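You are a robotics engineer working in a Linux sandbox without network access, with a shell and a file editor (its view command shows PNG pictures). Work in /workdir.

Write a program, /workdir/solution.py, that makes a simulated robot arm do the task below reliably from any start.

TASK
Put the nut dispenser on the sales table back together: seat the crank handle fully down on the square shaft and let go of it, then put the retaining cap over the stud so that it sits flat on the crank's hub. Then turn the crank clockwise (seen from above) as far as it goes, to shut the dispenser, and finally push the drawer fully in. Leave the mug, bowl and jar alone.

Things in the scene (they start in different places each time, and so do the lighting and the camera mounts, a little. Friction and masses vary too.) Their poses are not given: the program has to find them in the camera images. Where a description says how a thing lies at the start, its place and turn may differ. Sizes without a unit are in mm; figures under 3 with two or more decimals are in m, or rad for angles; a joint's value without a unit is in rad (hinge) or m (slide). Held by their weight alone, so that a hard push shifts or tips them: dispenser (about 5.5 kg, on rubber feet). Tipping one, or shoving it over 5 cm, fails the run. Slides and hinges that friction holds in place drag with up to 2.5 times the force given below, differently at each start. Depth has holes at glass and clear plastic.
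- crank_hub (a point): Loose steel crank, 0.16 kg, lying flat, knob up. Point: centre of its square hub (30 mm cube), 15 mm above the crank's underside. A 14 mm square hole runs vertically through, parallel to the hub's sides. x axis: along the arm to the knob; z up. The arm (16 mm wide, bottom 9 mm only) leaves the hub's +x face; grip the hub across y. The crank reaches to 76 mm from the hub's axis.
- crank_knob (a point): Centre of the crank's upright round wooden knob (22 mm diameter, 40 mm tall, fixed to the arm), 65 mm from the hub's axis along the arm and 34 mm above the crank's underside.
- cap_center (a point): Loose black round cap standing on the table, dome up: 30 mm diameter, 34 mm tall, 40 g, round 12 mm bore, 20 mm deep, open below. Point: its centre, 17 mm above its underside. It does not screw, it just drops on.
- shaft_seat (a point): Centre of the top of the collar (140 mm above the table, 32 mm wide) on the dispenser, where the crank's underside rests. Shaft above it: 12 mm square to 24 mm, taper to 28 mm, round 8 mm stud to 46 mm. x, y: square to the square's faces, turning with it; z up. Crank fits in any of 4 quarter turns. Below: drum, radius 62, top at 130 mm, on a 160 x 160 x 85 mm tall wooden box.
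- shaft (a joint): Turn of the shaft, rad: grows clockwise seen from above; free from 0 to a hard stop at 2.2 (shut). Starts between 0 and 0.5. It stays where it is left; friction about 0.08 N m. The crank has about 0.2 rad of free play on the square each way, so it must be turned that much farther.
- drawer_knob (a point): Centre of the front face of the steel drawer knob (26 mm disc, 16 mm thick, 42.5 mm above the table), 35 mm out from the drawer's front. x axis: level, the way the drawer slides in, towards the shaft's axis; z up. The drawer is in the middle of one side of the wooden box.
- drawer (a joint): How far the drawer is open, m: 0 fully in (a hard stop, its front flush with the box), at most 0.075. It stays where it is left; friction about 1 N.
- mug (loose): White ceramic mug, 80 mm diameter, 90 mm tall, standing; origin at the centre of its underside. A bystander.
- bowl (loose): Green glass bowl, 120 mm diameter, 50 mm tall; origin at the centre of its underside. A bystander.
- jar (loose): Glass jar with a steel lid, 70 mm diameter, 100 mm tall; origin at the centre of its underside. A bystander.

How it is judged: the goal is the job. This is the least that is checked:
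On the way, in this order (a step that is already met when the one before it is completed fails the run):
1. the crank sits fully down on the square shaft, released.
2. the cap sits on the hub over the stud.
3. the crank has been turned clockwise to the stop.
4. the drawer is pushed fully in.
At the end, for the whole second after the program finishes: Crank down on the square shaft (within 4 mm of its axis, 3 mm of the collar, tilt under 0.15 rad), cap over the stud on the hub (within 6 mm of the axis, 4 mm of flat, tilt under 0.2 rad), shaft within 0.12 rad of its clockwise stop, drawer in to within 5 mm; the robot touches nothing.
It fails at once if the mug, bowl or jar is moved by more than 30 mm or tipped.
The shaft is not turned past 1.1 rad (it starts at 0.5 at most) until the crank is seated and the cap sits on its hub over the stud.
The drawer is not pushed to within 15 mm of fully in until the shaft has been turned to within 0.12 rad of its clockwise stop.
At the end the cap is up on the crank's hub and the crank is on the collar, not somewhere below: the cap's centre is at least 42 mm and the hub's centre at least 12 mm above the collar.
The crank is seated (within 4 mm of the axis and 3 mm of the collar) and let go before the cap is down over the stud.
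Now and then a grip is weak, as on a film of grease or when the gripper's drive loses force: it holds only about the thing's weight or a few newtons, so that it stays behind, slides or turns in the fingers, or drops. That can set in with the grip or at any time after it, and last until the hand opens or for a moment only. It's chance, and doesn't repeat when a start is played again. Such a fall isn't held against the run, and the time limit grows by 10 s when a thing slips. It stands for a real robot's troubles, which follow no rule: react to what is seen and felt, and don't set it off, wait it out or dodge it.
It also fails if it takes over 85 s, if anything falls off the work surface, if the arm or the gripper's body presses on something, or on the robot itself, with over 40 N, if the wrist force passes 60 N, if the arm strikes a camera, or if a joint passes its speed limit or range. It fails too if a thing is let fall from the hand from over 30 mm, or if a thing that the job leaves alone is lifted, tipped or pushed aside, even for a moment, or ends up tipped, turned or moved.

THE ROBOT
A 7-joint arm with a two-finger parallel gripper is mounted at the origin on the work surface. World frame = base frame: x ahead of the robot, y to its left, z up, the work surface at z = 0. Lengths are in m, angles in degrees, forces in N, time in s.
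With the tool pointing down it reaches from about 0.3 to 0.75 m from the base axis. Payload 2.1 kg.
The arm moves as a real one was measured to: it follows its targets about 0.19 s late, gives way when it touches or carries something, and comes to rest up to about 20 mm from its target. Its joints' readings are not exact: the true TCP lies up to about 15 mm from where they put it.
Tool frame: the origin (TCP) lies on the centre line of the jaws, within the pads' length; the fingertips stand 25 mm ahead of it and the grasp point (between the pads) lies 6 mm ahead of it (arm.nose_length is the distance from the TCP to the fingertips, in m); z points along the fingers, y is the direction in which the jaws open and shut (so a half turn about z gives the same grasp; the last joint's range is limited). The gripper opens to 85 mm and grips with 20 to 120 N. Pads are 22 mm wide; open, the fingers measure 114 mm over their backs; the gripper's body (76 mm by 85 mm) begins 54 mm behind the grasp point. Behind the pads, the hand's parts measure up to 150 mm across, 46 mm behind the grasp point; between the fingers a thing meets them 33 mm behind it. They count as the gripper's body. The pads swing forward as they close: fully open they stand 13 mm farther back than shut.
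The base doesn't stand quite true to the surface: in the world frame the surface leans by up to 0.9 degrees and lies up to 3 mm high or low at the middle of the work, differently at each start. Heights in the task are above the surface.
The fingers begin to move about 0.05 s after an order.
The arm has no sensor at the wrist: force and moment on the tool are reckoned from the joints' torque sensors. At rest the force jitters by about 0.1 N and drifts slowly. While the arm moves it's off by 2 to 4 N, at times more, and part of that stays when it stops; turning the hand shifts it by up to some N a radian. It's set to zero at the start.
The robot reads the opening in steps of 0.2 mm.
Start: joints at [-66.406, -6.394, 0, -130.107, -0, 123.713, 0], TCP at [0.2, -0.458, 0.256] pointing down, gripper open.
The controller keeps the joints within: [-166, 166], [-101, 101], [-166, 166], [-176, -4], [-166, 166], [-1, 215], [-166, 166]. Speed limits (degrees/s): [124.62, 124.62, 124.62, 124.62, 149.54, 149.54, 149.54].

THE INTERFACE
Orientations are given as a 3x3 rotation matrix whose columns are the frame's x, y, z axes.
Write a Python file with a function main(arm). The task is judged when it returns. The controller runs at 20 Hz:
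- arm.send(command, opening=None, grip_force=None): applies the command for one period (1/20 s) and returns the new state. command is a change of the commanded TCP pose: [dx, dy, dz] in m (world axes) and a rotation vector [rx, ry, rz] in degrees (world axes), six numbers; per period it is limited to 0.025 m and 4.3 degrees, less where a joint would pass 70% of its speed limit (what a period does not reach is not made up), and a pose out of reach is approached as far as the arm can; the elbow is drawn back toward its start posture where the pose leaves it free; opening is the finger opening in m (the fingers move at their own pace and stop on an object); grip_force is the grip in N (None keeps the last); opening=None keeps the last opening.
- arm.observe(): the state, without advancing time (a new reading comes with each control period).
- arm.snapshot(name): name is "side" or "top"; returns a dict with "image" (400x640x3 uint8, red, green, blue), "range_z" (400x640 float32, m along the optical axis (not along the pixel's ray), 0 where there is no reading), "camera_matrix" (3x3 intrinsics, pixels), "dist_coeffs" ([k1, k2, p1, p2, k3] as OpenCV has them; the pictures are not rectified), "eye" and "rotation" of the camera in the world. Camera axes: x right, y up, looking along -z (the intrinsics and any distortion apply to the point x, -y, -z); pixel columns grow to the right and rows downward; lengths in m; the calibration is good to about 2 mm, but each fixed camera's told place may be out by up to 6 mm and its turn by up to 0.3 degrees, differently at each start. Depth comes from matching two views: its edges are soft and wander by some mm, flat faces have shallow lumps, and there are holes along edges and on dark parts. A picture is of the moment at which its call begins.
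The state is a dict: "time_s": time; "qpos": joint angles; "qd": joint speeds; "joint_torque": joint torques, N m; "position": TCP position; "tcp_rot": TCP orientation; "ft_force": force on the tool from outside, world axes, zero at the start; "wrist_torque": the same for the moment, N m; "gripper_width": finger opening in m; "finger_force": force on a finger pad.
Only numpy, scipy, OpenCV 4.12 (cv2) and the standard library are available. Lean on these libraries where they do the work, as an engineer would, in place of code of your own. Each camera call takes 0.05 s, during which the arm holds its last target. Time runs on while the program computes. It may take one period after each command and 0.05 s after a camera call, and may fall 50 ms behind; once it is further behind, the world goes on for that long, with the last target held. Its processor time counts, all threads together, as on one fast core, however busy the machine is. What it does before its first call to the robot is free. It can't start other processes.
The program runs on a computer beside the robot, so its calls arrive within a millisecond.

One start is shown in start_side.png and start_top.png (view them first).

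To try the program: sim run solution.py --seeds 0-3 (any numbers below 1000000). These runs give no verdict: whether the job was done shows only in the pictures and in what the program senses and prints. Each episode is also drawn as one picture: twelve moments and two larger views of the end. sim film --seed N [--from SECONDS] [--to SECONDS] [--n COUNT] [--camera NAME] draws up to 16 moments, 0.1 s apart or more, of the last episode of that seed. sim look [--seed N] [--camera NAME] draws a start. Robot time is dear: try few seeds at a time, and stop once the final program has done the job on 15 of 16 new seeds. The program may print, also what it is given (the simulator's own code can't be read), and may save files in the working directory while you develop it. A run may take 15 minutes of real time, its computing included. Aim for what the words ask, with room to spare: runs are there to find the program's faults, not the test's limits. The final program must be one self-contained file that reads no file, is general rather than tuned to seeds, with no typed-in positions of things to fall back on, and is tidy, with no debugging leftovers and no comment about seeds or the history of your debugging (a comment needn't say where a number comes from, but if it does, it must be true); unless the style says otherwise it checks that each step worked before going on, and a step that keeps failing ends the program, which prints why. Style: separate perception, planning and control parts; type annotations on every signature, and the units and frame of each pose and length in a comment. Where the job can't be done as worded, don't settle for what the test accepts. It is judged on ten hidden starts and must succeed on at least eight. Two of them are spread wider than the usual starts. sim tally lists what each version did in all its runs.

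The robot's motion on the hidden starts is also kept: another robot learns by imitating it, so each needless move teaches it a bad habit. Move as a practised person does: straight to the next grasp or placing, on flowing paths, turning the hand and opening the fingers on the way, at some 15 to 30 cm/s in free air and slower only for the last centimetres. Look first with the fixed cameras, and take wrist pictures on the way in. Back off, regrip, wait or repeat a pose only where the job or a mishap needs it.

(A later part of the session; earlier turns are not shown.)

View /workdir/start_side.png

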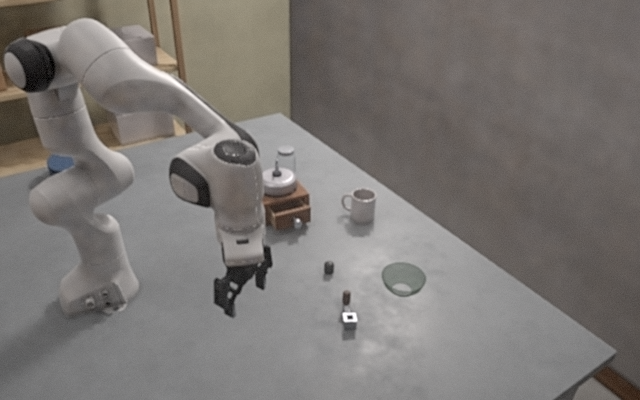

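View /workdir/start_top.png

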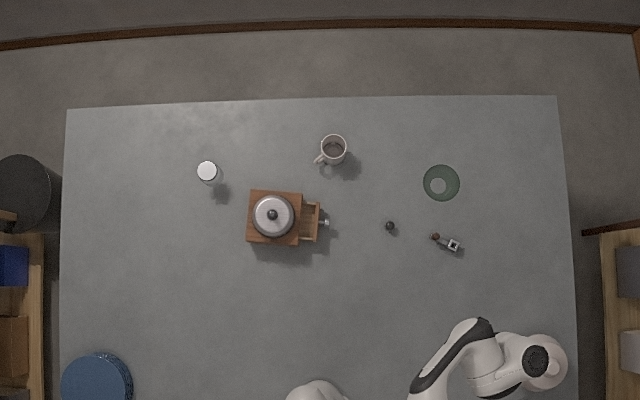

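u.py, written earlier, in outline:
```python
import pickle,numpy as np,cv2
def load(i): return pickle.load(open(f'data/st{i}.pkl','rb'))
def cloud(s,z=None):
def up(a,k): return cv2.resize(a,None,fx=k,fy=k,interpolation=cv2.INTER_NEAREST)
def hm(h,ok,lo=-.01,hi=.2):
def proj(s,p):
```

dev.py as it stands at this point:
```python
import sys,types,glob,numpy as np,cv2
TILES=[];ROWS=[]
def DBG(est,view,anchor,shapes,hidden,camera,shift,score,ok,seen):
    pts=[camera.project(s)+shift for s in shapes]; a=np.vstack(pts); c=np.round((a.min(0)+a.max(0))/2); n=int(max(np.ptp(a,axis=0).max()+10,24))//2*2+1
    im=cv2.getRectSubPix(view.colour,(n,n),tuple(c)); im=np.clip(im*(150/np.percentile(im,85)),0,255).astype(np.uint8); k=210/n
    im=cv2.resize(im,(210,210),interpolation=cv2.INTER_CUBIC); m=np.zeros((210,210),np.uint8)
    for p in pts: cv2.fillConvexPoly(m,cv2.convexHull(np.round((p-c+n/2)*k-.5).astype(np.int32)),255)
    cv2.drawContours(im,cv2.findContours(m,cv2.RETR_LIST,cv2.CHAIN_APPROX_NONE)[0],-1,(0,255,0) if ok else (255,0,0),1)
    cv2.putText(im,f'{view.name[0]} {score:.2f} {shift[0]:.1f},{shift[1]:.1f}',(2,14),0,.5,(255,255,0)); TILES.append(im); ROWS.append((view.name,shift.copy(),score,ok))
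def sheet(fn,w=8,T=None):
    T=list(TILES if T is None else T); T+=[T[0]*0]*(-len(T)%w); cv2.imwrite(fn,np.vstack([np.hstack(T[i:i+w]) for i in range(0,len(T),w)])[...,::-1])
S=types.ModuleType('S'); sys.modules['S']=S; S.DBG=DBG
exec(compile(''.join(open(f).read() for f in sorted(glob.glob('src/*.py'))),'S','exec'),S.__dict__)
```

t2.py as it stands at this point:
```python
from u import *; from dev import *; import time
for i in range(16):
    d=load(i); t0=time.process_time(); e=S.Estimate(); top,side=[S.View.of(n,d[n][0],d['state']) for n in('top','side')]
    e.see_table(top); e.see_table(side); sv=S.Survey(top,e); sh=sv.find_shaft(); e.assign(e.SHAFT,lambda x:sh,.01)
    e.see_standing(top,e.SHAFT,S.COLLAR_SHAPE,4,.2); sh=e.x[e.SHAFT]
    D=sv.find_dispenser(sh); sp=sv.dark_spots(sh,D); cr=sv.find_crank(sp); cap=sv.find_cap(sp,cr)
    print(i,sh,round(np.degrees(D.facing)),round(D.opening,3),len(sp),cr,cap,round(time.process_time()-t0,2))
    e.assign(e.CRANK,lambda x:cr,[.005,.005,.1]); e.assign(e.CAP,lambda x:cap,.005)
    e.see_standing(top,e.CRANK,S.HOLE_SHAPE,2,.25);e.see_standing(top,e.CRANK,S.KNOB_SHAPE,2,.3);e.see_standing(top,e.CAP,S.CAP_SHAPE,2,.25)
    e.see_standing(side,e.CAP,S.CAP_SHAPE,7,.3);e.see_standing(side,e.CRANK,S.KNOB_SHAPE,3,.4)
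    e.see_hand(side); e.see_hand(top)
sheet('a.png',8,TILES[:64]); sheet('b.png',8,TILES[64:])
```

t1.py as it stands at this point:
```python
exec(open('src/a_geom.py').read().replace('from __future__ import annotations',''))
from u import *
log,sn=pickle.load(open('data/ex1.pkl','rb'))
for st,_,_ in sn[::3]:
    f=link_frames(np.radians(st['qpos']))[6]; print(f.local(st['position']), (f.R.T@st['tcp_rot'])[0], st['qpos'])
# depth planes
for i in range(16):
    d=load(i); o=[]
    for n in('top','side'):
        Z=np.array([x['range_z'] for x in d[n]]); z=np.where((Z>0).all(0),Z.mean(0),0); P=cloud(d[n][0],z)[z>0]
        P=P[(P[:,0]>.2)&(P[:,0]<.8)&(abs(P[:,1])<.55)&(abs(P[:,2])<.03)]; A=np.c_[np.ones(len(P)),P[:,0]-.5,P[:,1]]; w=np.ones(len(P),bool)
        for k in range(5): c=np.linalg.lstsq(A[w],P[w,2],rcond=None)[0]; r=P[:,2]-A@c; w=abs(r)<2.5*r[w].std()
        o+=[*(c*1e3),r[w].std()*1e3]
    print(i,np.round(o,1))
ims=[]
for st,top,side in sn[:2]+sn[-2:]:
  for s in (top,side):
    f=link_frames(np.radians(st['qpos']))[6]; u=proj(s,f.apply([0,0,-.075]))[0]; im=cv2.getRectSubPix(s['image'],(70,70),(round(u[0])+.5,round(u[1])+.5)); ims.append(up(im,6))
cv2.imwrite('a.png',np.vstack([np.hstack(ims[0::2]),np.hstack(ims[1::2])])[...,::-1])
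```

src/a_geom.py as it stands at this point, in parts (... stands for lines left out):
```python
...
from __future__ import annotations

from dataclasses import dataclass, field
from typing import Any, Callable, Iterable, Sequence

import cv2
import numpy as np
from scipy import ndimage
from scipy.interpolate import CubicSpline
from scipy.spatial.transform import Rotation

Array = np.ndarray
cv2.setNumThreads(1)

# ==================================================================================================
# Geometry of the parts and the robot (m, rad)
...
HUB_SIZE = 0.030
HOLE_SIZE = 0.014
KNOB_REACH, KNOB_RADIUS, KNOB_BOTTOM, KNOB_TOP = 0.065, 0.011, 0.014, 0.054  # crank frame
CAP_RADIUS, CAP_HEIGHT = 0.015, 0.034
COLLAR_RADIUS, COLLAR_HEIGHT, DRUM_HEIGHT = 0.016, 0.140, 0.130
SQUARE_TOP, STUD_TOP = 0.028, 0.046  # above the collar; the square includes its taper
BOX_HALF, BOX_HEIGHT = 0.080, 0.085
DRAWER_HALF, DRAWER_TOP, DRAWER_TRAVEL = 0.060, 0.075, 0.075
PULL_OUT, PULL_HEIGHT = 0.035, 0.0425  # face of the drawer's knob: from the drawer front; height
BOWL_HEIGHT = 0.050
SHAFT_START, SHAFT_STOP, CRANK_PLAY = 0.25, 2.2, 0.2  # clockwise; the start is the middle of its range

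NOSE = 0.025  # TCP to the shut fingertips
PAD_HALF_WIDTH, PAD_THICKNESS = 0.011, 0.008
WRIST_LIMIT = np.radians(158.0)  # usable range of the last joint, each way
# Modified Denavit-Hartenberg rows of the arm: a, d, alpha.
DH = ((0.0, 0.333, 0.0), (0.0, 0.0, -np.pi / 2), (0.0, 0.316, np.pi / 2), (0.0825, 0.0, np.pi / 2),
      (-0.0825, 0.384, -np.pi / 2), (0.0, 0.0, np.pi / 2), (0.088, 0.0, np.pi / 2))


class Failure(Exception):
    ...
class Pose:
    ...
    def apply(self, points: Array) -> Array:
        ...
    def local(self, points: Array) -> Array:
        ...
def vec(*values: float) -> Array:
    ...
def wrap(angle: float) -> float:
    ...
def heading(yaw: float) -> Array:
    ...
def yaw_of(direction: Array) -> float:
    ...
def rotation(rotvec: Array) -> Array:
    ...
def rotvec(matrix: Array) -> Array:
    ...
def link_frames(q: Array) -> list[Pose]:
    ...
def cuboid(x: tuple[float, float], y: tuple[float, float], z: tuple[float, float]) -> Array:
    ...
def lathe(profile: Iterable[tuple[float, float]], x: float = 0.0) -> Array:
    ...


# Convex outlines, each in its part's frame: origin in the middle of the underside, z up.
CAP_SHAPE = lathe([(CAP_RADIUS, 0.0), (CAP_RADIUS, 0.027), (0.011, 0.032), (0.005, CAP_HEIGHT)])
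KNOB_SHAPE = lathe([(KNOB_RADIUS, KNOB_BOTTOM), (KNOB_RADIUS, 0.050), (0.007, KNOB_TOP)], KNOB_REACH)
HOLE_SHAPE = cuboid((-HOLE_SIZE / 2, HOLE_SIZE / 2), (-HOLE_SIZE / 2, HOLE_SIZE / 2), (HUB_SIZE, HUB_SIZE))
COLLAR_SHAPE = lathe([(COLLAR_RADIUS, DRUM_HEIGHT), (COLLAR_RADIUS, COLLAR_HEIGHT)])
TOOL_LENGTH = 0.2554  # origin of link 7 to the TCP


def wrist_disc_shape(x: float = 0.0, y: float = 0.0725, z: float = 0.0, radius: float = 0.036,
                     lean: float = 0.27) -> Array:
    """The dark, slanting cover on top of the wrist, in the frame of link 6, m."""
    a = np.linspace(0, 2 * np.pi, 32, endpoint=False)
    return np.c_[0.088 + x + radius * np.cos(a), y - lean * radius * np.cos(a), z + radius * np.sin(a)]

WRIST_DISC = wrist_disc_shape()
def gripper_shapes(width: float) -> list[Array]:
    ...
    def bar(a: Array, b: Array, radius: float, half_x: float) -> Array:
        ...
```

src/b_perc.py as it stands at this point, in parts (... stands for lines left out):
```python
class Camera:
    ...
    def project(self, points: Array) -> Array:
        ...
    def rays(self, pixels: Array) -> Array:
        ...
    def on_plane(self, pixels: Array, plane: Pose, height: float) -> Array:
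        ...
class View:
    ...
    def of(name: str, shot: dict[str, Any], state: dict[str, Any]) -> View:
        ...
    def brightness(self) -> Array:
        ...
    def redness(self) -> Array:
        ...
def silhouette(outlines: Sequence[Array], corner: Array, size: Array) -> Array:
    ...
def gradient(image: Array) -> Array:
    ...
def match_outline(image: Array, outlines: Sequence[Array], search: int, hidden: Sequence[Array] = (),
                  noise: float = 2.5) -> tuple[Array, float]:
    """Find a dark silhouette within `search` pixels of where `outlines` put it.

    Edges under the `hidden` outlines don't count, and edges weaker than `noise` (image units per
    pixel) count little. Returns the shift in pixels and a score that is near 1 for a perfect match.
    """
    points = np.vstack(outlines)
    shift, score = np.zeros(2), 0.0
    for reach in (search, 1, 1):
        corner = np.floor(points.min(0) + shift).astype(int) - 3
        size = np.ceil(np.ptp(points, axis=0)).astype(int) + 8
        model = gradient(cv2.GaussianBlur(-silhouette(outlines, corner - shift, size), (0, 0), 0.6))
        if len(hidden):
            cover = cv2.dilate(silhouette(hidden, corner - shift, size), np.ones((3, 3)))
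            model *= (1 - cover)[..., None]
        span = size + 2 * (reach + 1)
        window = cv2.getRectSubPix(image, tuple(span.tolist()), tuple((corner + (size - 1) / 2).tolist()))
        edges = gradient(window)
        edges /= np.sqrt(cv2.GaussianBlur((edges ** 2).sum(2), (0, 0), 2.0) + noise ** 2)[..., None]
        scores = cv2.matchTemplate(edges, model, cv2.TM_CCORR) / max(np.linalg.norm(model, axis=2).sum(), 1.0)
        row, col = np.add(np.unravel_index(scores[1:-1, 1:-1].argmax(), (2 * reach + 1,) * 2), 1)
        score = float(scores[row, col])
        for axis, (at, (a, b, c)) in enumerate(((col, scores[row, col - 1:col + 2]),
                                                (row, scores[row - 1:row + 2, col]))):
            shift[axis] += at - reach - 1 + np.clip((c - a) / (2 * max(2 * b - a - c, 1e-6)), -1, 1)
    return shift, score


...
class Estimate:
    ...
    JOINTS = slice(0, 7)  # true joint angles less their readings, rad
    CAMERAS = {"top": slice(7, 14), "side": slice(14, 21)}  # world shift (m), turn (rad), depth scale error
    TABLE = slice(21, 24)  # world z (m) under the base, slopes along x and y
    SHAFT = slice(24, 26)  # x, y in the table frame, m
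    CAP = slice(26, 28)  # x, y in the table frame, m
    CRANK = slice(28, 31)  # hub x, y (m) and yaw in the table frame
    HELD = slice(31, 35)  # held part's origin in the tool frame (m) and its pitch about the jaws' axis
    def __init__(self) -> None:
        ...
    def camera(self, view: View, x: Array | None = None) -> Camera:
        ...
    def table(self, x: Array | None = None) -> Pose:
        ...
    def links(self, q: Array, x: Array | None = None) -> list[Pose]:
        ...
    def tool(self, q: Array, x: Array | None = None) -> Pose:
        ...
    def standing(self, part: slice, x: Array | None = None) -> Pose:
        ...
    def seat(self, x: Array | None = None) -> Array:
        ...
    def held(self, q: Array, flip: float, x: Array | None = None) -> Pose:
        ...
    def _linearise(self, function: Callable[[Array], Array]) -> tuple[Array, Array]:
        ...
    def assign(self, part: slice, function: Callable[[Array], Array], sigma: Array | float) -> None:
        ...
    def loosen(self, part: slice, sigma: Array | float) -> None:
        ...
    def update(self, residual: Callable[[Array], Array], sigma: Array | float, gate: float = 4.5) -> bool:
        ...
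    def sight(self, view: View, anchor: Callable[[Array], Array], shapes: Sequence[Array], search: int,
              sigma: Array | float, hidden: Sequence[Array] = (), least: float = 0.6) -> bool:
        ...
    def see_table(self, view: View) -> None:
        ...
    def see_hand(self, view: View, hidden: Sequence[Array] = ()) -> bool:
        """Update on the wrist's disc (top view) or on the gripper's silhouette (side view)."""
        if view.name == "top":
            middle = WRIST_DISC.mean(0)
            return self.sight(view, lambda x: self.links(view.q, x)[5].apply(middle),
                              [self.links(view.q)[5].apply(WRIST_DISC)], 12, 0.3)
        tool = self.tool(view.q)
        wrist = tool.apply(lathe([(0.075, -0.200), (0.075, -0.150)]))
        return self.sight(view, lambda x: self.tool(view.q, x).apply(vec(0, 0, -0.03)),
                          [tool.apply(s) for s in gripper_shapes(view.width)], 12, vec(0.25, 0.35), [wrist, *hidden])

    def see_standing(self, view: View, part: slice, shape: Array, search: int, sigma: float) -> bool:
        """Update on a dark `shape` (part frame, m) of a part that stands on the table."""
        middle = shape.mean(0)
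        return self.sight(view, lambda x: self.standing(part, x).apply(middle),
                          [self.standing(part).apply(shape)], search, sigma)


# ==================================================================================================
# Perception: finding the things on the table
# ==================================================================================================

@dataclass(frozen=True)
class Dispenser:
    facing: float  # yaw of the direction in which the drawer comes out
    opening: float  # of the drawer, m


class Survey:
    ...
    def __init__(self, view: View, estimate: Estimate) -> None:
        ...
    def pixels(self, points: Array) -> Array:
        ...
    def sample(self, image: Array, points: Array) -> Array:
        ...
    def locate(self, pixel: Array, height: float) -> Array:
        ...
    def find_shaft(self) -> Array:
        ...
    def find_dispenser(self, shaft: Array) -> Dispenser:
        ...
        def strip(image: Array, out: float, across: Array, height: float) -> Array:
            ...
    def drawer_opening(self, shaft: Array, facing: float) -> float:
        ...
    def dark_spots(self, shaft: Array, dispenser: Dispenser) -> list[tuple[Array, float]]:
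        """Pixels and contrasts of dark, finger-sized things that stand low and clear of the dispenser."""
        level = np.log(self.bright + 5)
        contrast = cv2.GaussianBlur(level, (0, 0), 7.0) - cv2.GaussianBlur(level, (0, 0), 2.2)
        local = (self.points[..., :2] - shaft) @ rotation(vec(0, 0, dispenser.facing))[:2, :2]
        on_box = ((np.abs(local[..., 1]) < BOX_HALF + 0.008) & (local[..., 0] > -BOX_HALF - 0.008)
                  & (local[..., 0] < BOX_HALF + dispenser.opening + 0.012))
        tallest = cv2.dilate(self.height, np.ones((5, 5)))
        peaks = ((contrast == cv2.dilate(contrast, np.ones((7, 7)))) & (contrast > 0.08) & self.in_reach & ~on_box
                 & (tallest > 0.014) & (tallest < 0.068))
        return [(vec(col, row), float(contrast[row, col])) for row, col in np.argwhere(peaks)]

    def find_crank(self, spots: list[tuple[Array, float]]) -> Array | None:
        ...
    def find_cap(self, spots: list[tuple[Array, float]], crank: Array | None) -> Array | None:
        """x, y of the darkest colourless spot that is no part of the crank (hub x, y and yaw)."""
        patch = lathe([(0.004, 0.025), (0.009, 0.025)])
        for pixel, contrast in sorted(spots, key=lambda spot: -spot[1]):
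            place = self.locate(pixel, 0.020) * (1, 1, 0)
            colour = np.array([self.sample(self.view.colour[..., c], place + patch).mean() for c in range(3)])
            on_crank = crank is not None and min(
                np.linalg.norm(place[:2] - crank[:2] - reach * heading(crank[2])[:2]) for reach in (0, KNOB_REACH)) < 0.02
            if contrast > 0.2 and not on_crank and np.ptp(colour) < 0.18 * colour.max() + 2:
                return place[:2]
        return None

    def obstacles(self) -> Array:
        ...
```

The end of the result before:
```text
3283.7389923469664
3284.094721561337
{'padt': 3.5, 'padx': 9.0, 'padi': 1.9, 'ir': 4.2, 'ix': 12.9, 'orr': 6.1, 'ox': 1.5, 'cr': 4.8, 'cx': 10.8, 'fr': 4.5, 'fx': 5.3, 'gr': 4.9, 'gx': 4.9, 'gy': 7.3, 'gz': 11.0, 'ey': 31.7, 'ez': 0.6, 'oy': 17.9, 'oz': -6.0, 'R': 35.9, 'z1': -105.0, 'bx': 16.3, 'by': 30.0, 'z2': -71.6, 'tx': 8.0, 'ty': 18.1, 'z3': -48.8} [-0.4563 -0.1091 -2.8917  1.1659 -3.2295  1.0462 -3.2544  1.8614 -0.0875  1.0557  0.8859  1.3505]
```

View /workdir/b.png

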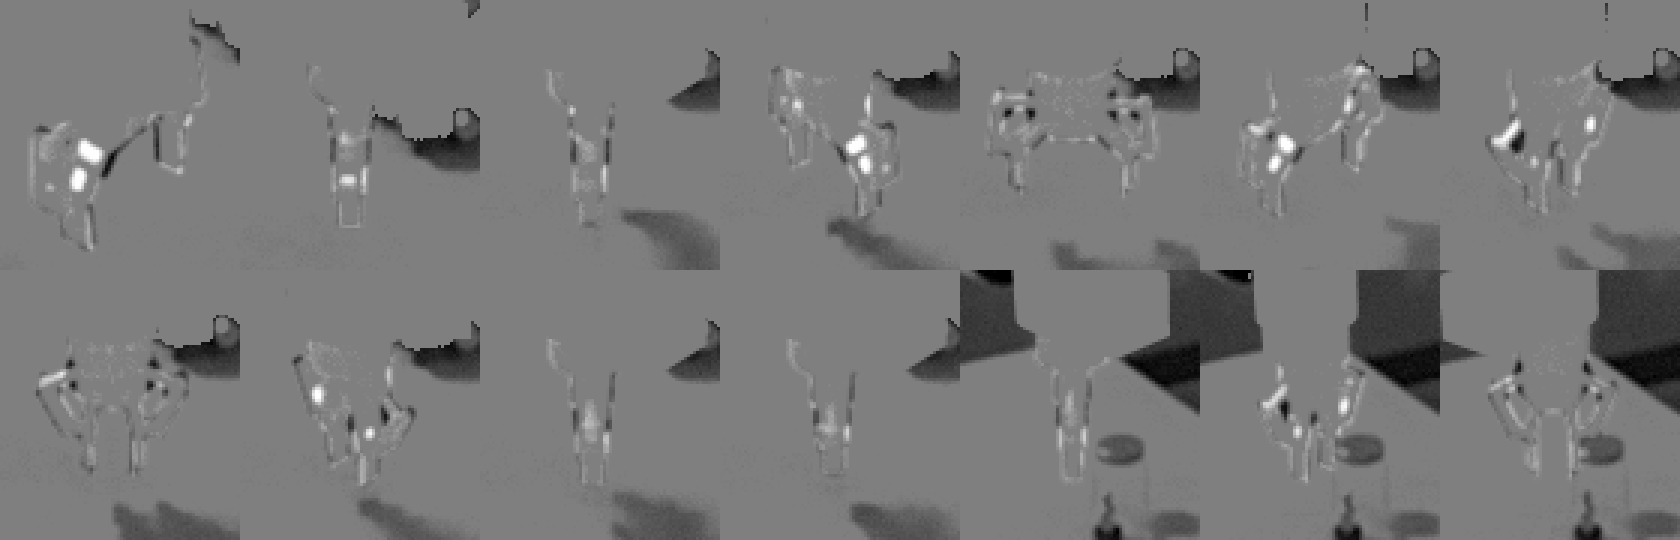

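```bash
cd /workdir; cat > t5.py <<'E'
from u import *; from scipy.optimize import least_squares
log,sn=pickle.load(open('data/ex1.pkl','rb'))
t=np.array([l[2]['time_s'] for l in log]); c=np.array([l[0] for l in log]); p=np.array([l[2]['position'] for l in log])
def sim(par,ax):
    m,b,f,d,o=par; dt=.005; T=np.arange(0,t[-1]+.01,dt); u=np.interp(T-d,t,c[:,ax])+o; x=p[0,ax]; v=0; X=[]
    for ui in u:
        v0=v+dt*(ui-x)/m; v0=np.sign(v0)*max(abs(v0)-dt*f/m,0); v=v0/(1+dt*b/m); x+=v*dt; X.append(x)
    return np.interp(t,T,X)
for ax in range(3):
    r=least_squares(lambda q:(sim(q,ax)-p[:,ax])*1e3,[.01,.15,.003,.02,0],x_scale=[.01,.1,.003,.02,.002],diff_step=1e-2); print(r.x,r.fun.std())
E
python3 t5.py
```

```text
[ 0.0097  0.1518  0.002   0.0122 -0.0002] 2.3816588466014563
[ 0.0194  0.1427  0.0042  0.0279 -0.0004] 1.519509590763692
[ 0.0073  0.0901  0.0029  0.1091 -0.0029] 2.026795931400042
```

```bash
cd /workdir; python3 - <<'E'
s=open('src/a_geom.py').read()
s=s[:s.index('TOOL_LENGTH =')]
s=s.replace("NOSE = 0.025  # TCP to the shut fingertips\n","TOOL_LENGTH = 0.2554  # origin of link 7 to the TCP\nNOSE = 0.025  # TCP to the shut fingertips\n").replace("from scipy.interpolate import CubicSpline\n","")
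s+='''HUB_SHAPE = cuboid((-HUB_SIZE / 2, HUB_SIZE / 2), (-HUB_SIZE / 2, HUB_SIZE / 2), (0.0, HUB_SIZE))
# The dark, slanting cover on top of the wrist, in the frame of link 6.
WRIST_DISC = lathe([(0.0334, 0.0), (0.020, 0.005)]) @ np.array([[1, -0.25, 0], [0, 0, 1], [0, 1, 0]]) + (0.088, 0.0725, 0)


def gripper_shapes(width: float) -> list[Array]:
    """Convex pieces of the gripper as it looks in pictures at a finger opening (m); tool frame, m."""
    swing = np.arccos((width / 2 - 0.0057) / 0.0575) - np.arctan2(0.044, 0.037)
    turn = np.array([[np.cos(swing), np.sin(swing)], [-np.sin(swing), np.cos(swing)]])
    inner_root, outer_root = vec(0.0132, -0.0767), vec(0.0306, -0.0827)  # (y, z) of the linkage's pivots
    inner_end = inner_root + vec(0.037, 0.044) @ turn
    elbow = outer_root + vec(0.0317, 0.0006) @ turn
    outer_end = inner_end + (0.018, -0.006)
    tip = inner_end[1] + 0.0445

    def bar(a: Array, b: Array, radius: float, half_x: float) -> Array:
        ring = lathe([(radius, 0.0)])[::3, :2]
        return np.array([(x, *yz) for x in (-half_x, half_x) for yz in np.vstack([a + ring, b + ring])])

    finger = [cuboid((-0.0095, 0.0095), (width / 2 + 0.0015, width / 2 + 0.0045), (tip - 0.0375, tip)),
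              bar(inner_root, inner_end, 0.0042, 0.013), bar(outer_root, elbow, 0.0055, 0.003),
              bar(elbow, outer_end, 0.0048, 0.011), bar(outer_end, inner_end, 0.0045, 0.0055),
              bar(inner_end, vec(width / 2 + 0.007, tip - 0.011), 0.0047, 0.005)]
    body = [lathe([(0.036, -0.148), (0.036, -0.105)]),
            np.vstack([cuboid((-0.0163, 0.0163), (-0.030, 0.030), (-0.120, -0.072)),
                       cuboid((-0.008, 0.008), (-0.018, 0.018), (-0.049, -0.049))])]
    return body + finger + [piece * (1, -1, 1) for piece in finger]


def arm_shapes(links: Sequence[Pose]) -> list[Array]:
    """Generous convex outlines (world, m) of the parts of the arm that can hide things."""
    handle = cuboid((0.0, 0.100), (-0.036, 0.036), (0.055, 0.113)) @ rotation(vec(0, 0, np.pi / 4)).T
    return [links[6].apply(lathe([(0.047, -0.085), (0.047, 0.109)])), links[6].apply(handle),
            links[5].apply(np.vstack([lathe([(0.048, -0.045), (0.048, 0.060)]),
                                      cuboid((0.06, 0.088), (-0.045, 0.06), (-0.04, 0.045))])),
            links[4].apply(np.vstack([lathe([(0.06, -0.39), (0.06, 0.04)]),
                                      cuboid((-0.05, 0.05), (0.0, 0.13), (-0.10, 0.05))])),
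            np.vstack([link.p + cuboid(*[(-0.075, 0.075)] * 3) for link in links[2:4]]),
            np.vstack([link.p + cuboid(*[(-0.075, 0.075)] * 3) for link in links[1:3]])]
'''
open('src/a_geom.py','w').write(s)

s=open('src/b_perc.py').read()
s=s.replace('''            model *= (1 - cover)[..., None]
''','''            whole = np.linalg.norm(model, axis=2).sum()
            model *= (1 - cover)[..., None]
            if np.linalg.norm(model, axis=2).sum() < 0.4 * whole:
                return shift, np.nan
''').replace("Returns the shift in pixels and a score that is near 1 for a perfect match.","Returns the shift in pixels and a score that is near 1 for a perfect match,\n    or NaN if most of the silhouette is hidden.")
a=s.index("        tool = self.tool(view.q)\n        wrist"); b=s.index("\n\n# ====",a)
s=s[:a]+'''        tool = self.tool(view.q)
        return self.sight(view, lambda x: self.tool(view.q, x).apply(vec(0, 0, -0.04)),
                          [tool.apply(s) for s in gripper_shapes(view.width)], 12, vec(0.25, 0.35),
                          [*arm_shapes(self.links(view.q))[:2], *hidden])

    def robot_shapes(self, view: View) -> list[Array]:
        """Outlines (world, m) of the arm and the gripper at the moment of a view."""
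        tool = self.tool(view.q)
        return arm_shapes(self.links(view.q)) + [tool.apply(s) for s in gripper_shapes(view.width)]

    def see_standing(self, view: View, part: slice, shape: Array, search: int, sigma: Array | float,
                     hidden: Sequence[Array] = ()) -> bool:
        """Update on a dark `shape` (part frame, m) of a part that stands on the table."""
        middle = shape.mean(0)
        return self.sight(view, lambda x: self.standing(part, x).apply(middle), [self.standing(part).apply(shape)],
                          search, sigma, [*self.robot_shapes(view), *hidden])

    def see_held(self, view: View, flip: float, shape: Array, search: int, sigma: Array | float) -> bool:
        """Update on a dark `shape` (part frame, m) of the part in the hand."""
        middle = shape.mean(0)
        return self.sight(view, lambda x: self.held(view.q, flip, x).apply(middle),
                          [self.held(view.q, flip).apply(shape)], search, sigma, self.robot_shapes(view))
'''+s[b:]
s=s.replace('''            if contrast > 0.2 and not on_crank and np.ptp''','''            alone = abs(np.median(self.sample(self.height, place + lathe([(0.035, 0.0)])))) < 0.012
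            if contrast > 0.2 and alone and not on_crank and np.ptp''')
s=s.replace('''        tallest = cv2.dilate(self.height, np.ones((5, 5)))
''','''        tallest = cv2.dilate(self.height, np.ones((5, 5)))
        at_edge = cv2.erode(self.height, np.ones((15, 15))) < -0.03
''').replace("& (tallest > 0.014)","& ~at_edge & (tallest > 0.014)")
open('src/b_perc.py','w').write(s)
E
cat > src/c_plan.py <<'E'


# ==================================================================================================
# Planning: paths and choices of hand orientation
# ==================================================================================================

PERIOD = 0.05  # s
CRUISE, ACCELERATION, TURN_RATE = 0.28, 0.7, np.radians(70.0)  # m/s, m/s^2, rad/s
UP = vec(0, 0, 1)


@dataclass(frozen=True)
class Aim:
    """A TCP target: world position (m), yaw of the tool's x axis, and lean from upright about the jaws' axis."""
    p: Array
    yaw: float
    lean: float = 0.0

    def vector(self) -> Array:
        return vec(*self.p, self.yaw, self.lean)

    @staticmethod
    def of(vector: Array) -> Aim:
        return Aim(vector[:3], vector[3], vector[4])


def tool_axes(table: Pose, yaw: float, lean: float = 0.0) -> Array:
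    """World orientation of a tool that points down at the table."""
    return (table.R @ rotation(yaw * UP) * (1, -1, -1)) @ rotation(vec(0, lean, 0))


def smoothstep(u: Array | float) -> Array | float:
    u = np.clip(u, 0.0, 1.0)
    return u * u * (3 - 2 * u)


class Path:
    """A timed, rounded path from one aim to another by way of corner points (world, m).

    The hand turns between the first and the last corner. It slows for the last centimetres and
    arrives at `end_speed` (m/s).
    """

    def __init__(self, start: Aim, corners: Sequence[Array], goal: Aim, end_speed: float = 0.0) -> None:
        knots = [start.p, *corners, goal.p]
        u = np.linspace(0, 1, 25)[:, None]
        pieces = [start.p[None]]
        for i in range(1, len(knots) - 1):
            before, corner, after = knots[i - 1:i + 2]
            enter = corner + (before - corner) * min(0.5, 0.08 / (np.linalg.norm(before - corner) + 1e-9))
            leave = corner + (after - corner) * min(0.5, 0.08 / (np.linalg.norm(after - corner) + 1e-9))
            pieces.append((1 - u) ** 2 * enter + 2 * u * (1 - u) * corner + u ** 2 * leave)
        line = np.vstack([*pieces, goal.p[None]])
        along = np.r_[0, np.cumsum(np.linalg.norm(np.diff(line, axis=0), axis=1) + 1e-6)]
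        s = np.linspace(0, along[-1], 200)
        step = s[1]
        points = np.column_stack([np.interp(s, along, line[:, axis]) for axis in range(3)])
        first, last = (along[1], along[-2]) if corners else (0.0, along[-1])
        turn = (goal.vector() - start.vector())[3:]
        angles = start.vector()[3:] + smoothstep((s - first) / (last - first))[:, None] * turn
        bend = ndimage.uniform_filter1d(
            np.linalg.norm(np.gradient(np.gradient(points, step, axis=0), step, axis=0), axis=1), 5)
        speed = np.minimum.reduce([np.full(s.size, CRUISE), np.sqrt(1.5 * ACCELERATION / (bend + 1e-6)),
                                   TURN_RATE / (np.linalg.norm(np.gradient(angles, step, axis=0), axis=1) + 1e-6),
                                   0.04 + 3.5 * (s[-1] - s)])
        speed[0], speed[-1] = 0.0, end_speed
        for order in (range(1, s.size), range(s.size - 2, -1, -1)):
            for i in order:
                speed[i] = min(speed[i], np.sqrt(speed[i - order.step] ** 2 + 2 * ACCELERATION * step))
        self.times = np.r_[0, np.cumsum(2 * step / (speed[1:] + speed[:-1]))]
        self.samples = np.c_[points, angles, s[-1] - s]
        self.duration = float(self.times[-1])

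    def at(self, time: float) -> tuple[Array, float]:
        """The aim as a vector, and the distance (m) still to go, at a time from the start."""
        row = np.array([np.interp(time, self.times, column) for column in self.samples.T])
        return row[:5], float(row[5])


def wrist_yaws(yaw: float, place: Array, period: float = np.pi) -> list[float]:
    """The tool yaws, `period` apart, that the last joint can reach over a world point."""
    options = yaw + period * np.arange(-8, 9)
    return [float(option) for option in options if abs(option - yaw_of(place)) < WRIST_LIMIT]


def hand_clearance(obstacles: Array, tips: Array, yaw: float, width: float) -> float:
    """Least level gap (m) between obstacle points and an upright hand whose fingertips' middle is at
    `tips`, opened by `width`; all in the table frame."""
    local = np.abs((obstacles - tips)[:, :2] @ rotation(yaw * UP)[:2, :2])
    gap = 0.1
    for rise, half_x, half_y in ((0.0, 0.011, width / 2 + 0.013), (0.030, 0.014, width / 2 + 0.033),
                                 (0.050, 0.018, min(width / 2 + 0.050, 0.075)), (0.070, 0.038, 0.075)):
        beside = local[obstacles[:, 2] > tips[2] + rise - 0.006]
        gap = np.linalg.norm(np.maximum(beside - (half_x, half_y), 0), axis=1).min(initial=gap)
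    return float(gap)


def crowding(gap: float) -> float:
    """Cost of a clearance (m), comparable with radians of hand turn."""
    return 400.0 * max(0.016 - gap, 0.0)


@dataclass(frozen=True)
class Grasp:
    """How a part is taken and put: tool yaws (rad), and whether its x axis is the tool's (1) or opposite (-1)."""
    take_yaw: float
    put_yaw: float
    flip: float
    opening: float  # m, on the way in


def plan_crank(crank: Pose, seat: Array, facing: float, hand_yaw: float, side_yaw: float,
               clearance: Callable[[float, float], float]) -> Grasp:
    """Pick the grasp and the quarter turn with the least turning that shows the crank to the side camera,
    which looks along `side_yaw`, from its side. clearance(yaw, opening) is the gap (m) around the grasp."""
    crank_yaw = yaw_of(crank.R[:, 0])
    options = [(abs(take - hand_yaw) + abs(put - take) + 4 * abs(np.cos(put - side_yaw))
                + 0.3 * abs(put - yaw_of(seat)), take, put)
               for take in wrist_yaws(crank_yaw, crank.p)
               for put in wrist_yaws(facing - SHAFT_START, seat, np.pi / 2)]
    _, take, put = min(options)
    opening = min((0.060, 0.052, 0.044), key=lambda width: crowding(clearance(take, width)) - 50 * width)
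    return Grasp(take, put, float(np.sign(np.cos(take - crank_yaw))), opening)


def plan_cap(cap: Pose, seat: Array, hand_yaw: float, side_yaw: float,
             clearance: Callable[[float, float], float]) -> Grasp:
    """Close the jaws as nearly along the side camera's view as the neighbours allow: they then centre
    the cap in the one direction that this camera can't judge."""
    best = min(wrist_yaws(side_yaw - np.pi / 2, seat), key=lambda yaw: abs(yaw - hand_yaw))
    _, take, opening = min((abs(yaw - best) + crowding(clearance(yaw, width)) - 30 * width, yaw, width)
                           for yaw in best + np.radians(np.arange(-90, 91, 10)) for width in (0.056, 0.044)
                           if abs(yaw - yaw_of(cap.p)) < WRIST_LIMIT)
    return Grasp(float(take), best, 1.0, opening)
E
cat > src/d_ctrl.py <<'E'


# ==================================================================================================
# Control: holding the true TCP on its aim
# ==================================================================================================

class Hand:
    """Servo around the arm's soft, lagging and sticking position control."""

    LAG = 0.345  # per-period gain of each of two filters that together model the arm's lag
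    PROPORTIONAL, INTEGRAL = 0.7, 3.5  # 1, 1/s
    UNSTICK = 0.004  # m/s of further integration against joint friction
    BIAS_LIMIT = vec(0.02, 0.02, 0.02, 0.06, 0.06, 0.06)  # m, rad

    def __init__(self, arm: Any, estimate: Estimate) -> None:
        self.arm, self.estimate = arm, estimate
        self.state = arm.observe()
        self.sent = Pose(np.array(self.state["position"]), np.array(self.state["tcp_rot"]))
        self.aim = Aim(self.sent.p, yaw_of(self.sent.R[:, 0]))
        self.lagged = np.array([self.aim.vector()] * 2)
        self.bias = np.zeros(6)  # world shift (m) and turn (rad) added to the command
        self.forces = [np.array(self.state["ft_force"])] * 6
        self.stepped = self.time

    @property
    def time(self) -> float:
        return float(self.state["time_s"])

    @property
    def q(self) -> Array:
        """Joint readings, rad."""
        return np.radians(self.state["qpos"])

    @property
    def width(self) -> float:
        """Finger opening, m."""
        return float(self.state["gripper_width"])

    def pose(self) -> Pose:
        """True world pose of the TCP."""
        return self.estimate.tool(self.q)

    def force(self, periods: int = 2) -> Array:
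        """World force on the tool (N), averaged over the last periods. Its zero wanders."""
        return np.mean(self.forces[-periods:], axis=0)

    def view(self, name: str) -> View:
        state = self.arm.observe()
        return View.of(name, self.arm.snapshot(name), state)

    def rebase(self) -> None:
        """Aim at where the TCP is now thought to be, as needed after a large change of the estimate."""
        self.aim = Aim(self.pose().p, self.aim.yaw, self.aim.lean)

    def step(self, aim: Aim, opening: float | None = None, grip: float | None = None,
             yielding: Sequence[Array] = ()) -> None:
        """Head for `aim` for one period. Along the `yielding` directions (world, orthonormal) errors
        are not corrected, so that there the arm acts as a spring of about 1 N/mm."""
        self.state = self.arm.observe()
        table, true = self.estimate.table(), self.pose()
        misreading = true.p - self.state["position"]
        wanted = aim.vector() - vec(*misreading, 0, 0)
        for _ in range(min(round((self.time - self.stepped) / PERIOD) - 1, 20)):
            self._advance_lag(self.aim.vector() - vec(*misreading, 0, 0))
        expected = Aim.of(self.lagged[1])
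        error = np.r_[expected.p - self.state["position"],
                      rotvec(tool_axes(table, expected.yaw, expected.lean) @ true.R.T)]
        for direction in yielding:
            error[:3] -= direction * (direction @ error[:3])
        rush = np.linalg.norm((self.lagged[0] - self.lagged[1]) * (1, 1, 1, 0.1, 0.1)) / 0.012
        rate = self.INTEGRAL * error
        rate[:3] += self.UNSTICK * error[:3] / max(np.linalg.norm(error[:3]), 0.001)
        self.bias = np.clip(self.bias + rate * PERIOD / (1 + rush ** 2), -self.BIAS_LIMIT, self.BIAS_LIMIT)
        trim = self.bias + self.PROPORTIONAL * error / (1 + rush ** 2)
        axes = rotation(trim[3:]) @ self.state["tcp_rot"] @ true.R.T @ tool_axes(table, aim.yaw, aim.lean)
        shift, turn = wanted[:3] + trim[:3] - self.sent.p, rotvec(axes @ self.sent.R.T)
        shift *= min(1.0, 0.022 / (np.linalg.norm(shift) + 1e-9))
        turn *= min(1.0, np.radians(4.2) / (np.linalg.norm(turn) + 1e-9))
        self.sent = Pose(self.sent.p + shift, rotation(turn) @ self.sent.R)
        self.aim, self.stepped = aim, self.time
        self._advance_lag(wanted)
        self.state = self.arm.send(np.r_[shift, np.degrees(turn)], opening, grip)
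        self.forces = self.forces[1:] + [np.array(self.state["ft_force"])]
        LOG(self, true, error)  #DBG

    def _advance_lag(self, wanted: Array) -> None:
        self.lagged[0] += self.LAG * (wanted - self.lagged[0])
        self.lagged[1] += self.LAG * (self.lagged[0] - self.lagged[1])

    def follow(self, corners: Sequence[Array], goal: Callable[[], Aim], opening: float | None = None,
               events: Sequence[tuple[float, Callable[[], Any]]] = (), watch: Callable[[], None] = lambda: None,
               end_speed: float = 0.0) -> None:
        """Travel by way of corners (world, m) to a goal that may shift as the estimate improves.

        Each event is a distance to go (m) and an action; at most one runs per period. watch() runs
        every period.
        """
        planned = goal()
        path = Path(self.aim, corners, planned, end_speed)
        pending = sorted(events, key=lambda event: -event[0])
        self.state = self.arm.observe()
        length, time, shift = path.at(0.0)[1], 0.0, np.zeros(5)
        while time < path.duration or pending:
            time += PERIOD
            aim, to_go = path.at(time)
            shift += 0.5 * ((goal().vector() - planned.vector()) * smoothstep(1.5 - 1.5 * to_go / length) - shift)
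            self.step(Aim.of(aim + shift), opening)
            watch()
            if pending and to_go <= pending[0][0] + 1e-9:
                pending.pop(0)[1]()
                time += PERIOD / 2

    def settle(self, goal: Callable[[], Aim], tolerance: Array, patience: float = 0.8) -> None:
        """Wait until the TCP is within `tolerance` (m, per world axis) of the goal, or `patience` is up."""
        deadline = self.time + patience
        while self.time < deadline and (np.abs(self.pose().p - goal().p) > tolerance).any():
            self.step(goal())

    def work_fingers(self, opening: float, grip: float | None = None) -> None:
        """Open or shut the fingers in place until they stop."""
        widths = []
        while len(widths) < 4 or (abs(widths[-1] - widths[-3]) > 0.0005 and len(widths) < 30):
            self.step(self.aim, opening, grip, yielding=np.eye(3))
            widths.append(self.width)
            if abs(self.width - opening) < 0.003:
                break
E
cat > src/e_task.py <<'E'


# ==================================================================================================
# The job
# ==================================================================================================

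GRIP = 60.0  # N
TIP_HEIGHT = 0.007  # m, of the fingertips above the underside of a part being taken
HOVER = 0.010  # m between a carried part and the top of the stud before it is lowered
RELEASE_OPENING = 0.048  # m


class Mishap(Exception):
    """An attempt went wrong in a way that another attempt may mend."""


class Job:
    def __init__(self, arm: Any) -> None:
        self.estimate = Estimate()
        self.hand = Hand(arm, self.estimate)
        self.survey_scene()

    def run(self) -> None:
        self.fit_crank()
        self.fit_cap()
        self.turn_crank()
        self.shut_drawer()

    # ---- looking ----

    def survey_scene(self) -> None:
        est = self.estimate
        top, side = self.hand.view("top"), self.hand.view("side")
        est.see_table(top)
        est.see_table(side)
        survey = Survey(top, est)
        shaft = survey.find_shaft()
        est.assign(est.SHAFT, lambda x: shaft, 0.01)
        if not est.see_standing(top, est.SHAFT, COLLAR_SHAPE, 4, 0.15):
            raise Failure("the dispenser's collar is not to be seen")
        self.dispenser = survey.find_dispenser(est.x[est.SHAFT])
        spots = survey.dark_spots(est.x[est.SHAFT], self.dispenser)
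        crank = survey.find_crank(spots)
        cap = survey.find_cap(spots, crank)
        self.obstacles = survey.obstacles()
        est.assign(est.CRANK, lambda x: crank, vec(0.008, 0.008, 0.1))
        est.assign(est.CAP, lambda x: cap, 0.008)
        est.see_standing(top, est.CRANK, HOLE_SHAPE, 2, 0.2)
        est.see_standing(top, est.CRANK, KNOB_SHAPE, 2, 0.3)
        est.see_standing(top, est.CAP, CAP_SHAPE, 3, 0.2)
        est.see_standing(side, est.CAP, CAP_SHAPE, 8, vec(0.2, 0.5))
        est.see_standing(side, est.CRANK, KNOB_SHAPE, 3, vec(0.3, 1.5))
        est.see_hand(side)
        est.see_hand(top)
        self.side_yaw = yaw_of(est.seat() - side.told.pose.p)
        self.hand.rebase()
        NOTE(self, 'survey', self.dispenser, est.x[24:31])  #DBG

    def look_at_hand(self, name: str) -> None:
        self.estimate.loosen(self.estimate.JOINTS, 0.0002)
        self.estimate.see_hand(self.hand.view(name))

    def look_at_load(self, name: str, grasp: Grasp, shapes: Sequence[Array], near: bool) -> None:
        est, view = self.estimate, self.hand.view(name)
        est.loosen(est.JOINTS, 0.0002)
        load = [est.held(view.q, grasp.flip).apply(shape) for shape in shapes]
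        est.see_hand(view, load)
        est.see_held(view, grasp.flip, shapes[0], 4, vec(0.25, 1.0) if name == "side" else 0.35)
        if near and name == "side":
            est.see_standing(view, est.SHAFT, COLLAR_SHAPE, 3, vec(0.25, 0.7), load)

    # ---- fitting a part over the stud ----

    def clearance_around(self, part: Pose) -> Callable[[float, float], float]:
        """The hand's clearance (m) as a function of yaw and opening, in taking a part that stands at `part`."""
        place = self.estimate.table().local(part.p)
        distance = np.linalg.norm(self.obstacles[:, :2] - place[:2], axis=1)
        others = self.obstacles[(distance > 0.030) & (distance < 0.12)]
        return lambda yaw, opening: hand_clearance(others, place + TIP_HEIGHT * UP, yaw, opening)

    def over(self, place: Array, height: float) -> Array:
        """The world point at a height (m) above the table, over a world point."""
        table = self.estimate.table()
        return table.apply(vec(*table.local(place)[:2], height))

    def beside_shaft(self, toward: Array, height: float) -> Array:
        """A world point at a height (m), part of the way from the shaft toward a world point."""
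        seat = self.estimate.seat()
        return self.over(seat + 0.11 * heading(yaw_of(toward - seat)), height)

    def take(self, part: slice, grasp: Grasp, corners: Sequence[Array]) -> None:
        est, hand = self.estimate, self.hand

        def goal() -> Aim:
            return Aim(est.standing(part).apply((TIP_HEIGHT + NOSE) * UP), grasp.take_yaw)

        looks = [(0.13, lambda: self.look_at_hand("top")), (0.085, lambda: self.look_at_hand("side")),
                 (0.055, lambda: self.look_at_hand("side"))]
        hand.follow([*corners, goal().p + 0.11 * UP], goal, grasp.opening, looks)
        hand.settle(goal, vec(0.002, 0.002, 0.002))
        before = hand.q
        hand.work_fingers(0.0, GRIP)
        NOTE(self, 'grip', hand.width, est.tool(before).local(est.standing(part).p))  #DBG
        self.check_grip()
        q = hand.q
        est.assign(est.HELD, lambda x: vec(*est.tool(q, x).local(est.standing(part, x).p) * (1, 0, 1), 0),
                   vec(0.0007, 0.0002, 0.0004, 0.012))

    def check_grip(self) -> None:
        if not 0.026 < self.hand.width < 0.034:
            raise Mishap(f"the fingers are {self.hand.width * 1000:.0f} mm apart, so they don't hold the part")

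    def aim_load(self, yaw: float, height: float) -> Aim:
        """The aim that holds the load upright on the shaft's axis, its underside `height` (m) above the collar."""
        est = self.estimate
        table, held = est.table(), est.x[est.HELD]
        return Aim(est.seat() + height * table.R[:, 2] - tool_axes(table, yaw, -held[3]) @ held[:3], yaw, -held[3])

    def carry(self, grasp: Grasp, shapes: Sequence[Array]) -> None:
        hand = self.hand

        def goal() -> Aim:
            return self.aim_load(grasp.put_yaw, STUD_TOP + HOVER)

        high = COLLAR_HEIGHT + STUD_TOP + 0.035 + TIP_HEIGHT + NOSE
        corners = [hand.aim.p + 0.11 * UP, self.beside_shaft(hand.aim.p, high), self.over(goal().p, high + 0.004)]
        length = Path(hand.aim, corners, goal()).at(0.0)[1]
        looks = [(to_go, lambda n=name, near=to_go < 0.1: self.look_at_load(n, grasp, shapes, near))
                 for to_go, name in ((length - 0.07, "side"), (length - 0.13, "top"), (0.17, "top"), (0.05, "side"),
                                     (0.025, "top"), (0.008, "side"))]
        hand.follow(corners, goal, None, looks, self.check_grip)
        hand.settle(goal, vec(0.0008, 0.0008, 0.005))

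    def lower(self, grasp: Grasp, rest: float, keyed: bool) -> None:
        """Lower the load over the stud until it rests `rest` (m) above the collar, feeling for the way."""
        est, hand = self.estimate, self.hand
        normal = est.table().R[:, 2]
        level, zero = STUD_TOP + HOVER, hand.force(3)
        heights, search, twist, offset = [], 0.0, 0.0, np.zeros(3)
        deadline, inside = hand.time + 12.0, False
        while True:
            self.check_grip()
            place = est.held(hand.q, grasp.flip).p - est.seat()
            height = float(place @ normal)
            heights.append(height)
            if height > STUD_TOP + 0.004:
                zero += 0.5 * (hand.force() - zero)
            force = hand.force() - zero
            blocked = force @ normal > 2.5 and len(heights) > 3 and heights[-4] - height < 0.001
            if blocked and height < rest + 0.006 and force @ normal > 4.0:
                break
            if hand.time > deadline:
                raise Mishap("the part does not go down over the stud")
            if not inside and height < STUD_TOP - 0.005:
                inside, offset = True, place - height * normal
                NOTE(self, 'inside', offset, search)  #DBG
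            if inside:
                offset = offset + 0.0002 * np.sign(force) * np.maximum(np.abs(force) - 2.0, 0) * (1, 1, 0)
                if keyed and height > 0.012 and (blocked or twist and height > 0.021):
                    twist += PERIOD
            elif blocked or search and force @ normal > 1.0:
                search += PERIOD
                angle = np.sqrt(2 * 0.016 * search / 0.00045)
                offset = 0.00045 * angle * heading(angle)
            level -= PERIOD * np.clip(0.008 * (5.5 - force @ normal), -0.03, 0.045 if inside else 0.03)
            aim = self.aim_load(grasp.put_yaw + min(0.1 + 0.2 * twist, 0.5) * np.sin(3.5 * twist), level)
            hand.step(Aim(aim.p + offset, aim.yaw, aim.lean), yielding=np.eye(3) if inside else [normal])
            TRACE(self, place, force, blocked)  #DBG
        NOTE(self, 'down', place - rest * normal, 'search', search, 'twist', twist, 'held', est.x[est.HELD])  #DBG
        q = hand.q
        est.update(lambda x: est.held(q, grasp.flip, x).p - est.seat(x) - rest * normal,
                   vec(0.0008, 0.0008, 0.0005) * (1 if keyed else 2), gate=8.0)
        hand.rebase()

    def fit_crank(self) -> None:
        est, hand = self.estimate, self.hand
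        crank = est.standing(est.CRANK)
        grasp = plan_crank(crank, est.seat(), self.dispenser.facing, hand.aim.yaw, self.side_yaw,
                           self.clearance_around(crank))
        self.take(est.CRANK, grasp, [])
        self.carry(grasp, [KNOB_SHAPE, HUB_SHAPE])
        self.lower(grasp, 0.0, True)
        self.crank_yaw = yaw_of(est.held(hand.q, grasp.flip).R[:, 0])
        hand.work_fingers(RELEASE_OPENING)

    def fit_cap(self) -> None:
        est, hand = self.estimate, self.hand
        cap = est.standing(est.CAP)
        grasp = plan_cap(cap, est.seat(), hand.aim.yaw, self.side_yaw, self.clearance_around(cap))
        high = COLLAR_HEIGHT + KNOB_TOP + NOSE + 0.025
        self.take(est.CAP, grasp, [self.over(hand.aim.p, high + 0.02), self.beside_shaft(cap.p, high)])
        self.carry(grasp, [CAP_SHAPE])
        self.lower(grasp, HUB_SIZE, False)
        hand.work_fingers(RELEASE_OPENING)

    def turn_crank(self) -> None:
        est, hand = self.estimate, self.hand
        start = self.crank_yaw
        square = self.dispenser.facing - SHAFT_START
        stop = start + wrap(4 * (square - start)) / 4 - (SHAFT_STOP - SHAFT_START + CRANK_PLAY)
        skew, run_in = np.radians(25.0), 0.45
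        sweep = start - stop - run_in - skew
        yaw = min((y for y in wrist_yaws(start - skew, est.seat()) if y - sweep > yaw_of(est.seat()) - WRIST_LIMIT),
                  key=lambda y: abs(y - hand.aim.yaw))

        def around(angle: float) -> Aim:
            point = KNOB_REACH * heading(angle) + (COLLAR_HEIGHT + 0.024 + NOSE) * UP
            return Aim(est.standing(est.SHAFT).apply(point),
                       yaw - sweep * np.clip((start - angle) / (start - stop - run_in), 0, 1))

        high = COLLAR_HEIGHT + HUB_SIZE + CAP_HEIGHT + NOSE + 0.028
        hand.follow([self.over(hand.aim.p, high), self.over(around(start).p, high)], lambda: around(start),
                    events=[(0.07, lambda: hand.view("side"))])
        angle, rate, zero = start, 0.0, hand.force()
        while True:
            actual = angle + wrap(yaw_of(hand.pose().p - est.seat()) - angle)
            forward = heading(actual - np.pi / 2)
            if actual > stop + 0.2:
                zero = hand.force(4)
            resistance = (zero - hand.force()) @ forward
            TRACE(self, vec(angle - stop, actual - stop, 0) / 100, vec(resistance, *(hand.force() - zero)[1:]), 0)  #DBG
            if resistance > 6.0 or angle < stop - 0.4:
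                break
            rate = min(rate + 4.0 * PERIOD, 1.5, 0.45 + 2.5 * max(angle - stop, 0))
            angle -= rate * PERIOD
            hand.step(around(angle), 0.026, yielding=[forward] if actual < stop + 0.15 else [])
        NOTE(self, 'stop', actual - stop, angle - stop, resistance)  #DBG
        hand.rebase()
        hand.work_fingers(0.040)

    def shut_drawer(self) -> None:
        est, hand = self.estimate, self.hand
        out = est.table().R @ heading(self.dispenser.facing)
        shut = BOX_HALF + PULL_OUT + PAD_HALF_WIDTH
        yaw = min(wrist_yaws(self.dispenser.facing, est.seat() + shut * out), key=lambda y: abs(y - hand.aim.yaw))

        def at(opening: float) -> Aim:
            return Aim(est.standing(est.SHAFT).apply((PULL_HEIGHT - 0.012 + NOSE) * UP) + (shut + opening) * out, yaw)

        level = self.dispenser.opening + 0.018
        high = COLLAR_HEIGHT + KNOB_TOP + NOSE + 0.03
        hand.follow([self.over(hand.aim.p, high), self.over(at(level).p, high - 0.02)], lambda: at(level),
                    events=[(0.16, lambda: hand.step(hand.aim, 0.0))])
        speed, zero = 0.0, hand.force()
        while True:
            actual = (hand.pose().p - at(0.0).p) @ out
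            if actual > 0.012:
                zero = hand.force(4)
            resistance = (hand.force() - zero) @ out
            TRACE(self, vec(level, actual, 0) / 5, vec(resistance, *(hand.force() - zero)[1:]), 0)  #DBG
            if resistance > 6.0 or level < -0.025:
                break
            speed = min(speed + ACCELERATION * PERIOD, 0.12, 0.03 + 3.0 * max(level, 0))
            level -= speed * PERIOD
            hand.step(at(level), yielding=[out])
        NOTE(self, 'shut', actual, level, resistance)  #DBG
        away = Aim(at(0.04).p + 0.07 * UP, yaw)
        hand.follow([at(0.03).p], lambda: away)
        hand.view("top"), hand.view("side")  #DBG


def main(arm: Any) -> None:
    try:
        Job(arm).run()
    except (Failure, Mishap) as reason:
        print(f"Stopped: {reason}.")
E
cat > build.py <<'E'
import glob,re
src=''.join(open(f).read() for f in sorted(glob.glob('src/*.py')))
open('solution.py','w').write(''.join(l for l in src.splitlines(True) if '#DBG' not in l))
open('devrun.py','w').write(src.replace('def main(','def main0(')+'''
import pickle,time as _t,traceback
np.set_printoptions(precision=4,suppress=True,linewidth=170)
_R=dict(log=[],dbg=[],trace=[],snap=[],notes=[])
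def DBG(est,view,anchor,shapes,hidden,camera,shift,score,ok,seen): _R['dbg'].append((len(_R['snap']),view.name,shapes,(camera.pose.p,camera.pose.R),shift.copy(),score,ok,view.q,seen))
def LOG(h,true,err): _R['log'].append((h.state,h.aim.vector(),true.p,err,h.bias.copy()))
def NOTE(j,*a): print(f'{j.hand.time:5.1f}',*[round(x,4) if isinstance(x,float) else x for x in a]); _R['notes'].append((j.hand.time,a[0],j.estimate.x.copy(),j.hand.q))
def TRACE(j,*a): _R['trace'].append((j.hand.time,*a))
class _A:
    def __init__(s,a): s.a=a; s.observe=a.observe; s.send=a.send
    def snapshot(s,n):
        st=s.a.observe(); r=s.a.snapshot(n); _R['snap'].append((n,st,r)); return r
def main(arm):
    _R.update({k:[] for k in _R})
    try: main0(_A(arm))
    except Exception: print(traceback.format_exc()[-900:])
    finally:
        fn=f'data/r{_t.time()%1e5:.2f}.pkl'; pickle.dump(_R,open(fn,'wb')); print(fn)
''')
E
cat > show.py <<'E'
from u import *; import sys,dev; from dev import S
R=pickle.load(open(sys.argv[1],'rb')); L=R['log']; t0,t1=(float(sys.argv[2]),float(sys.argv[3])) if len(sys.argv)>2 else (0,999)
L=[l for l in L if t0<=l[0]['time_s']<=t1]; t=[l[0]['time_s'] for l in L]; p=np.array([l[0]['position'] for l in L]); T=[x for x in R['trace'] if t0<=x[0]<=t1]
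pan=[('pos',t,p),('speed',t,np.linalg.norm(np.gradient(p,t,axis=0),axis=1)),('err',t,np.clip([l[3][:3]*1e3 for l in L],-6,6)),('roterr',t,[np.degrees(l[3][3:]) for l in L]),('F',t,[l[0]['ft_force'] for l in L]),('width,ff',t,[(l[0]['gripper_width']*1e3,l[0]['finger_force']) for l in L])]
if T:
    f=lambda k:np.array([next((x[k] for x in T if abs(x[0]-u)<.01),np.zeros(3)) for u in t]); pan+=[('place',t,f(1)*[1e3,1e3,2e2]),('dF',t,f(2))]
plot(pan,'a.png',H=170)
for k,name,shapes,cp,shift,score,ok,q,seen in R['dbg']:
    n,st,sh=[x for x in R['snap'][:k] if x[0]==name][-1]; v=S.View.of(n,sh,st)
    if np.isnan(score) or not t0<=st['time_s']<=t1: continue
    dev.DBG(None,v,None,shapes,None,S.Camera(S.Pose(*cp),v.told.matrix,v.told.distortion),shift,score,ok,seen); cv2.putText(dev.TILES[-1],f"{st['time_s']:.1f}",(2,205),0,.5,(255,255,0))
dev.sheet('b.png')
E
python3 t2.py | head -16 | cut -c1-110 | sed -n '8,10p'; python3 build.py; sim run devrun.py --seeds 0
```

```text
7 [0.4565 0.1558] -81 0.051 16 [ 0.4403 -0.4249  3.002 ] [ 0.6769 -0.1578] 0.04
8 [0.6677 0.0464] -80 0.065 13 [ 0.5055 -0.2337 -2.1642] [ 0.5502 -0.1518] 0.03
9 [0.5567 0.1276] -94 0.059 19 [ 0.4138 -0.3363 -0.3142] [ 0.565  -0.1085] 0.04
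seed 0: ran (28.32 s, 0.07 s of it while the program computed)
  peaks (forces smoothed over 0.04 s; joint_speed as a share of its limit): {'wrist_N': 15.78, 'joint_speed': 0.45}
  printed:
      0.0 survey Dispenser(facing=np.float64(-1.8325957145940457), opening=0.06600000000000007) [ 0.5851  0.0651  0.6148 -0.2956  0.4661 -0.3983  0.1873]
      3.4 grip 0.029 [0.0014 0.0007 0.0333]
      7.5 inside [-0.0002  0.0004  0.    ] 0.0
      9.2 down [ 0.001  -0.0015 -0.0039] search 0.0 twist 0.0 held [-0.0025 -0.0001  0.0327 -0.0039]
     13.3 grip 0.0285 [-0.0004  0.0004  0.0302]
     17.4 inside [ 0.0017  0.0006 -0.    ] 0.0
     17.8 down [ 0.0024 -0.0002  0.0006] search 0.0 twist 0.0 held [-0.0014 -0.      0.0303 -0.0039]
     22.1 stop -0.2278 -0.42 3.5272
     25.9 shut -0.0006 -0.0213 6.1918
    data/r14327.49.pkl
seed 0 drawn, picture: /workdir/pics/film_18_0.png
1 run
```

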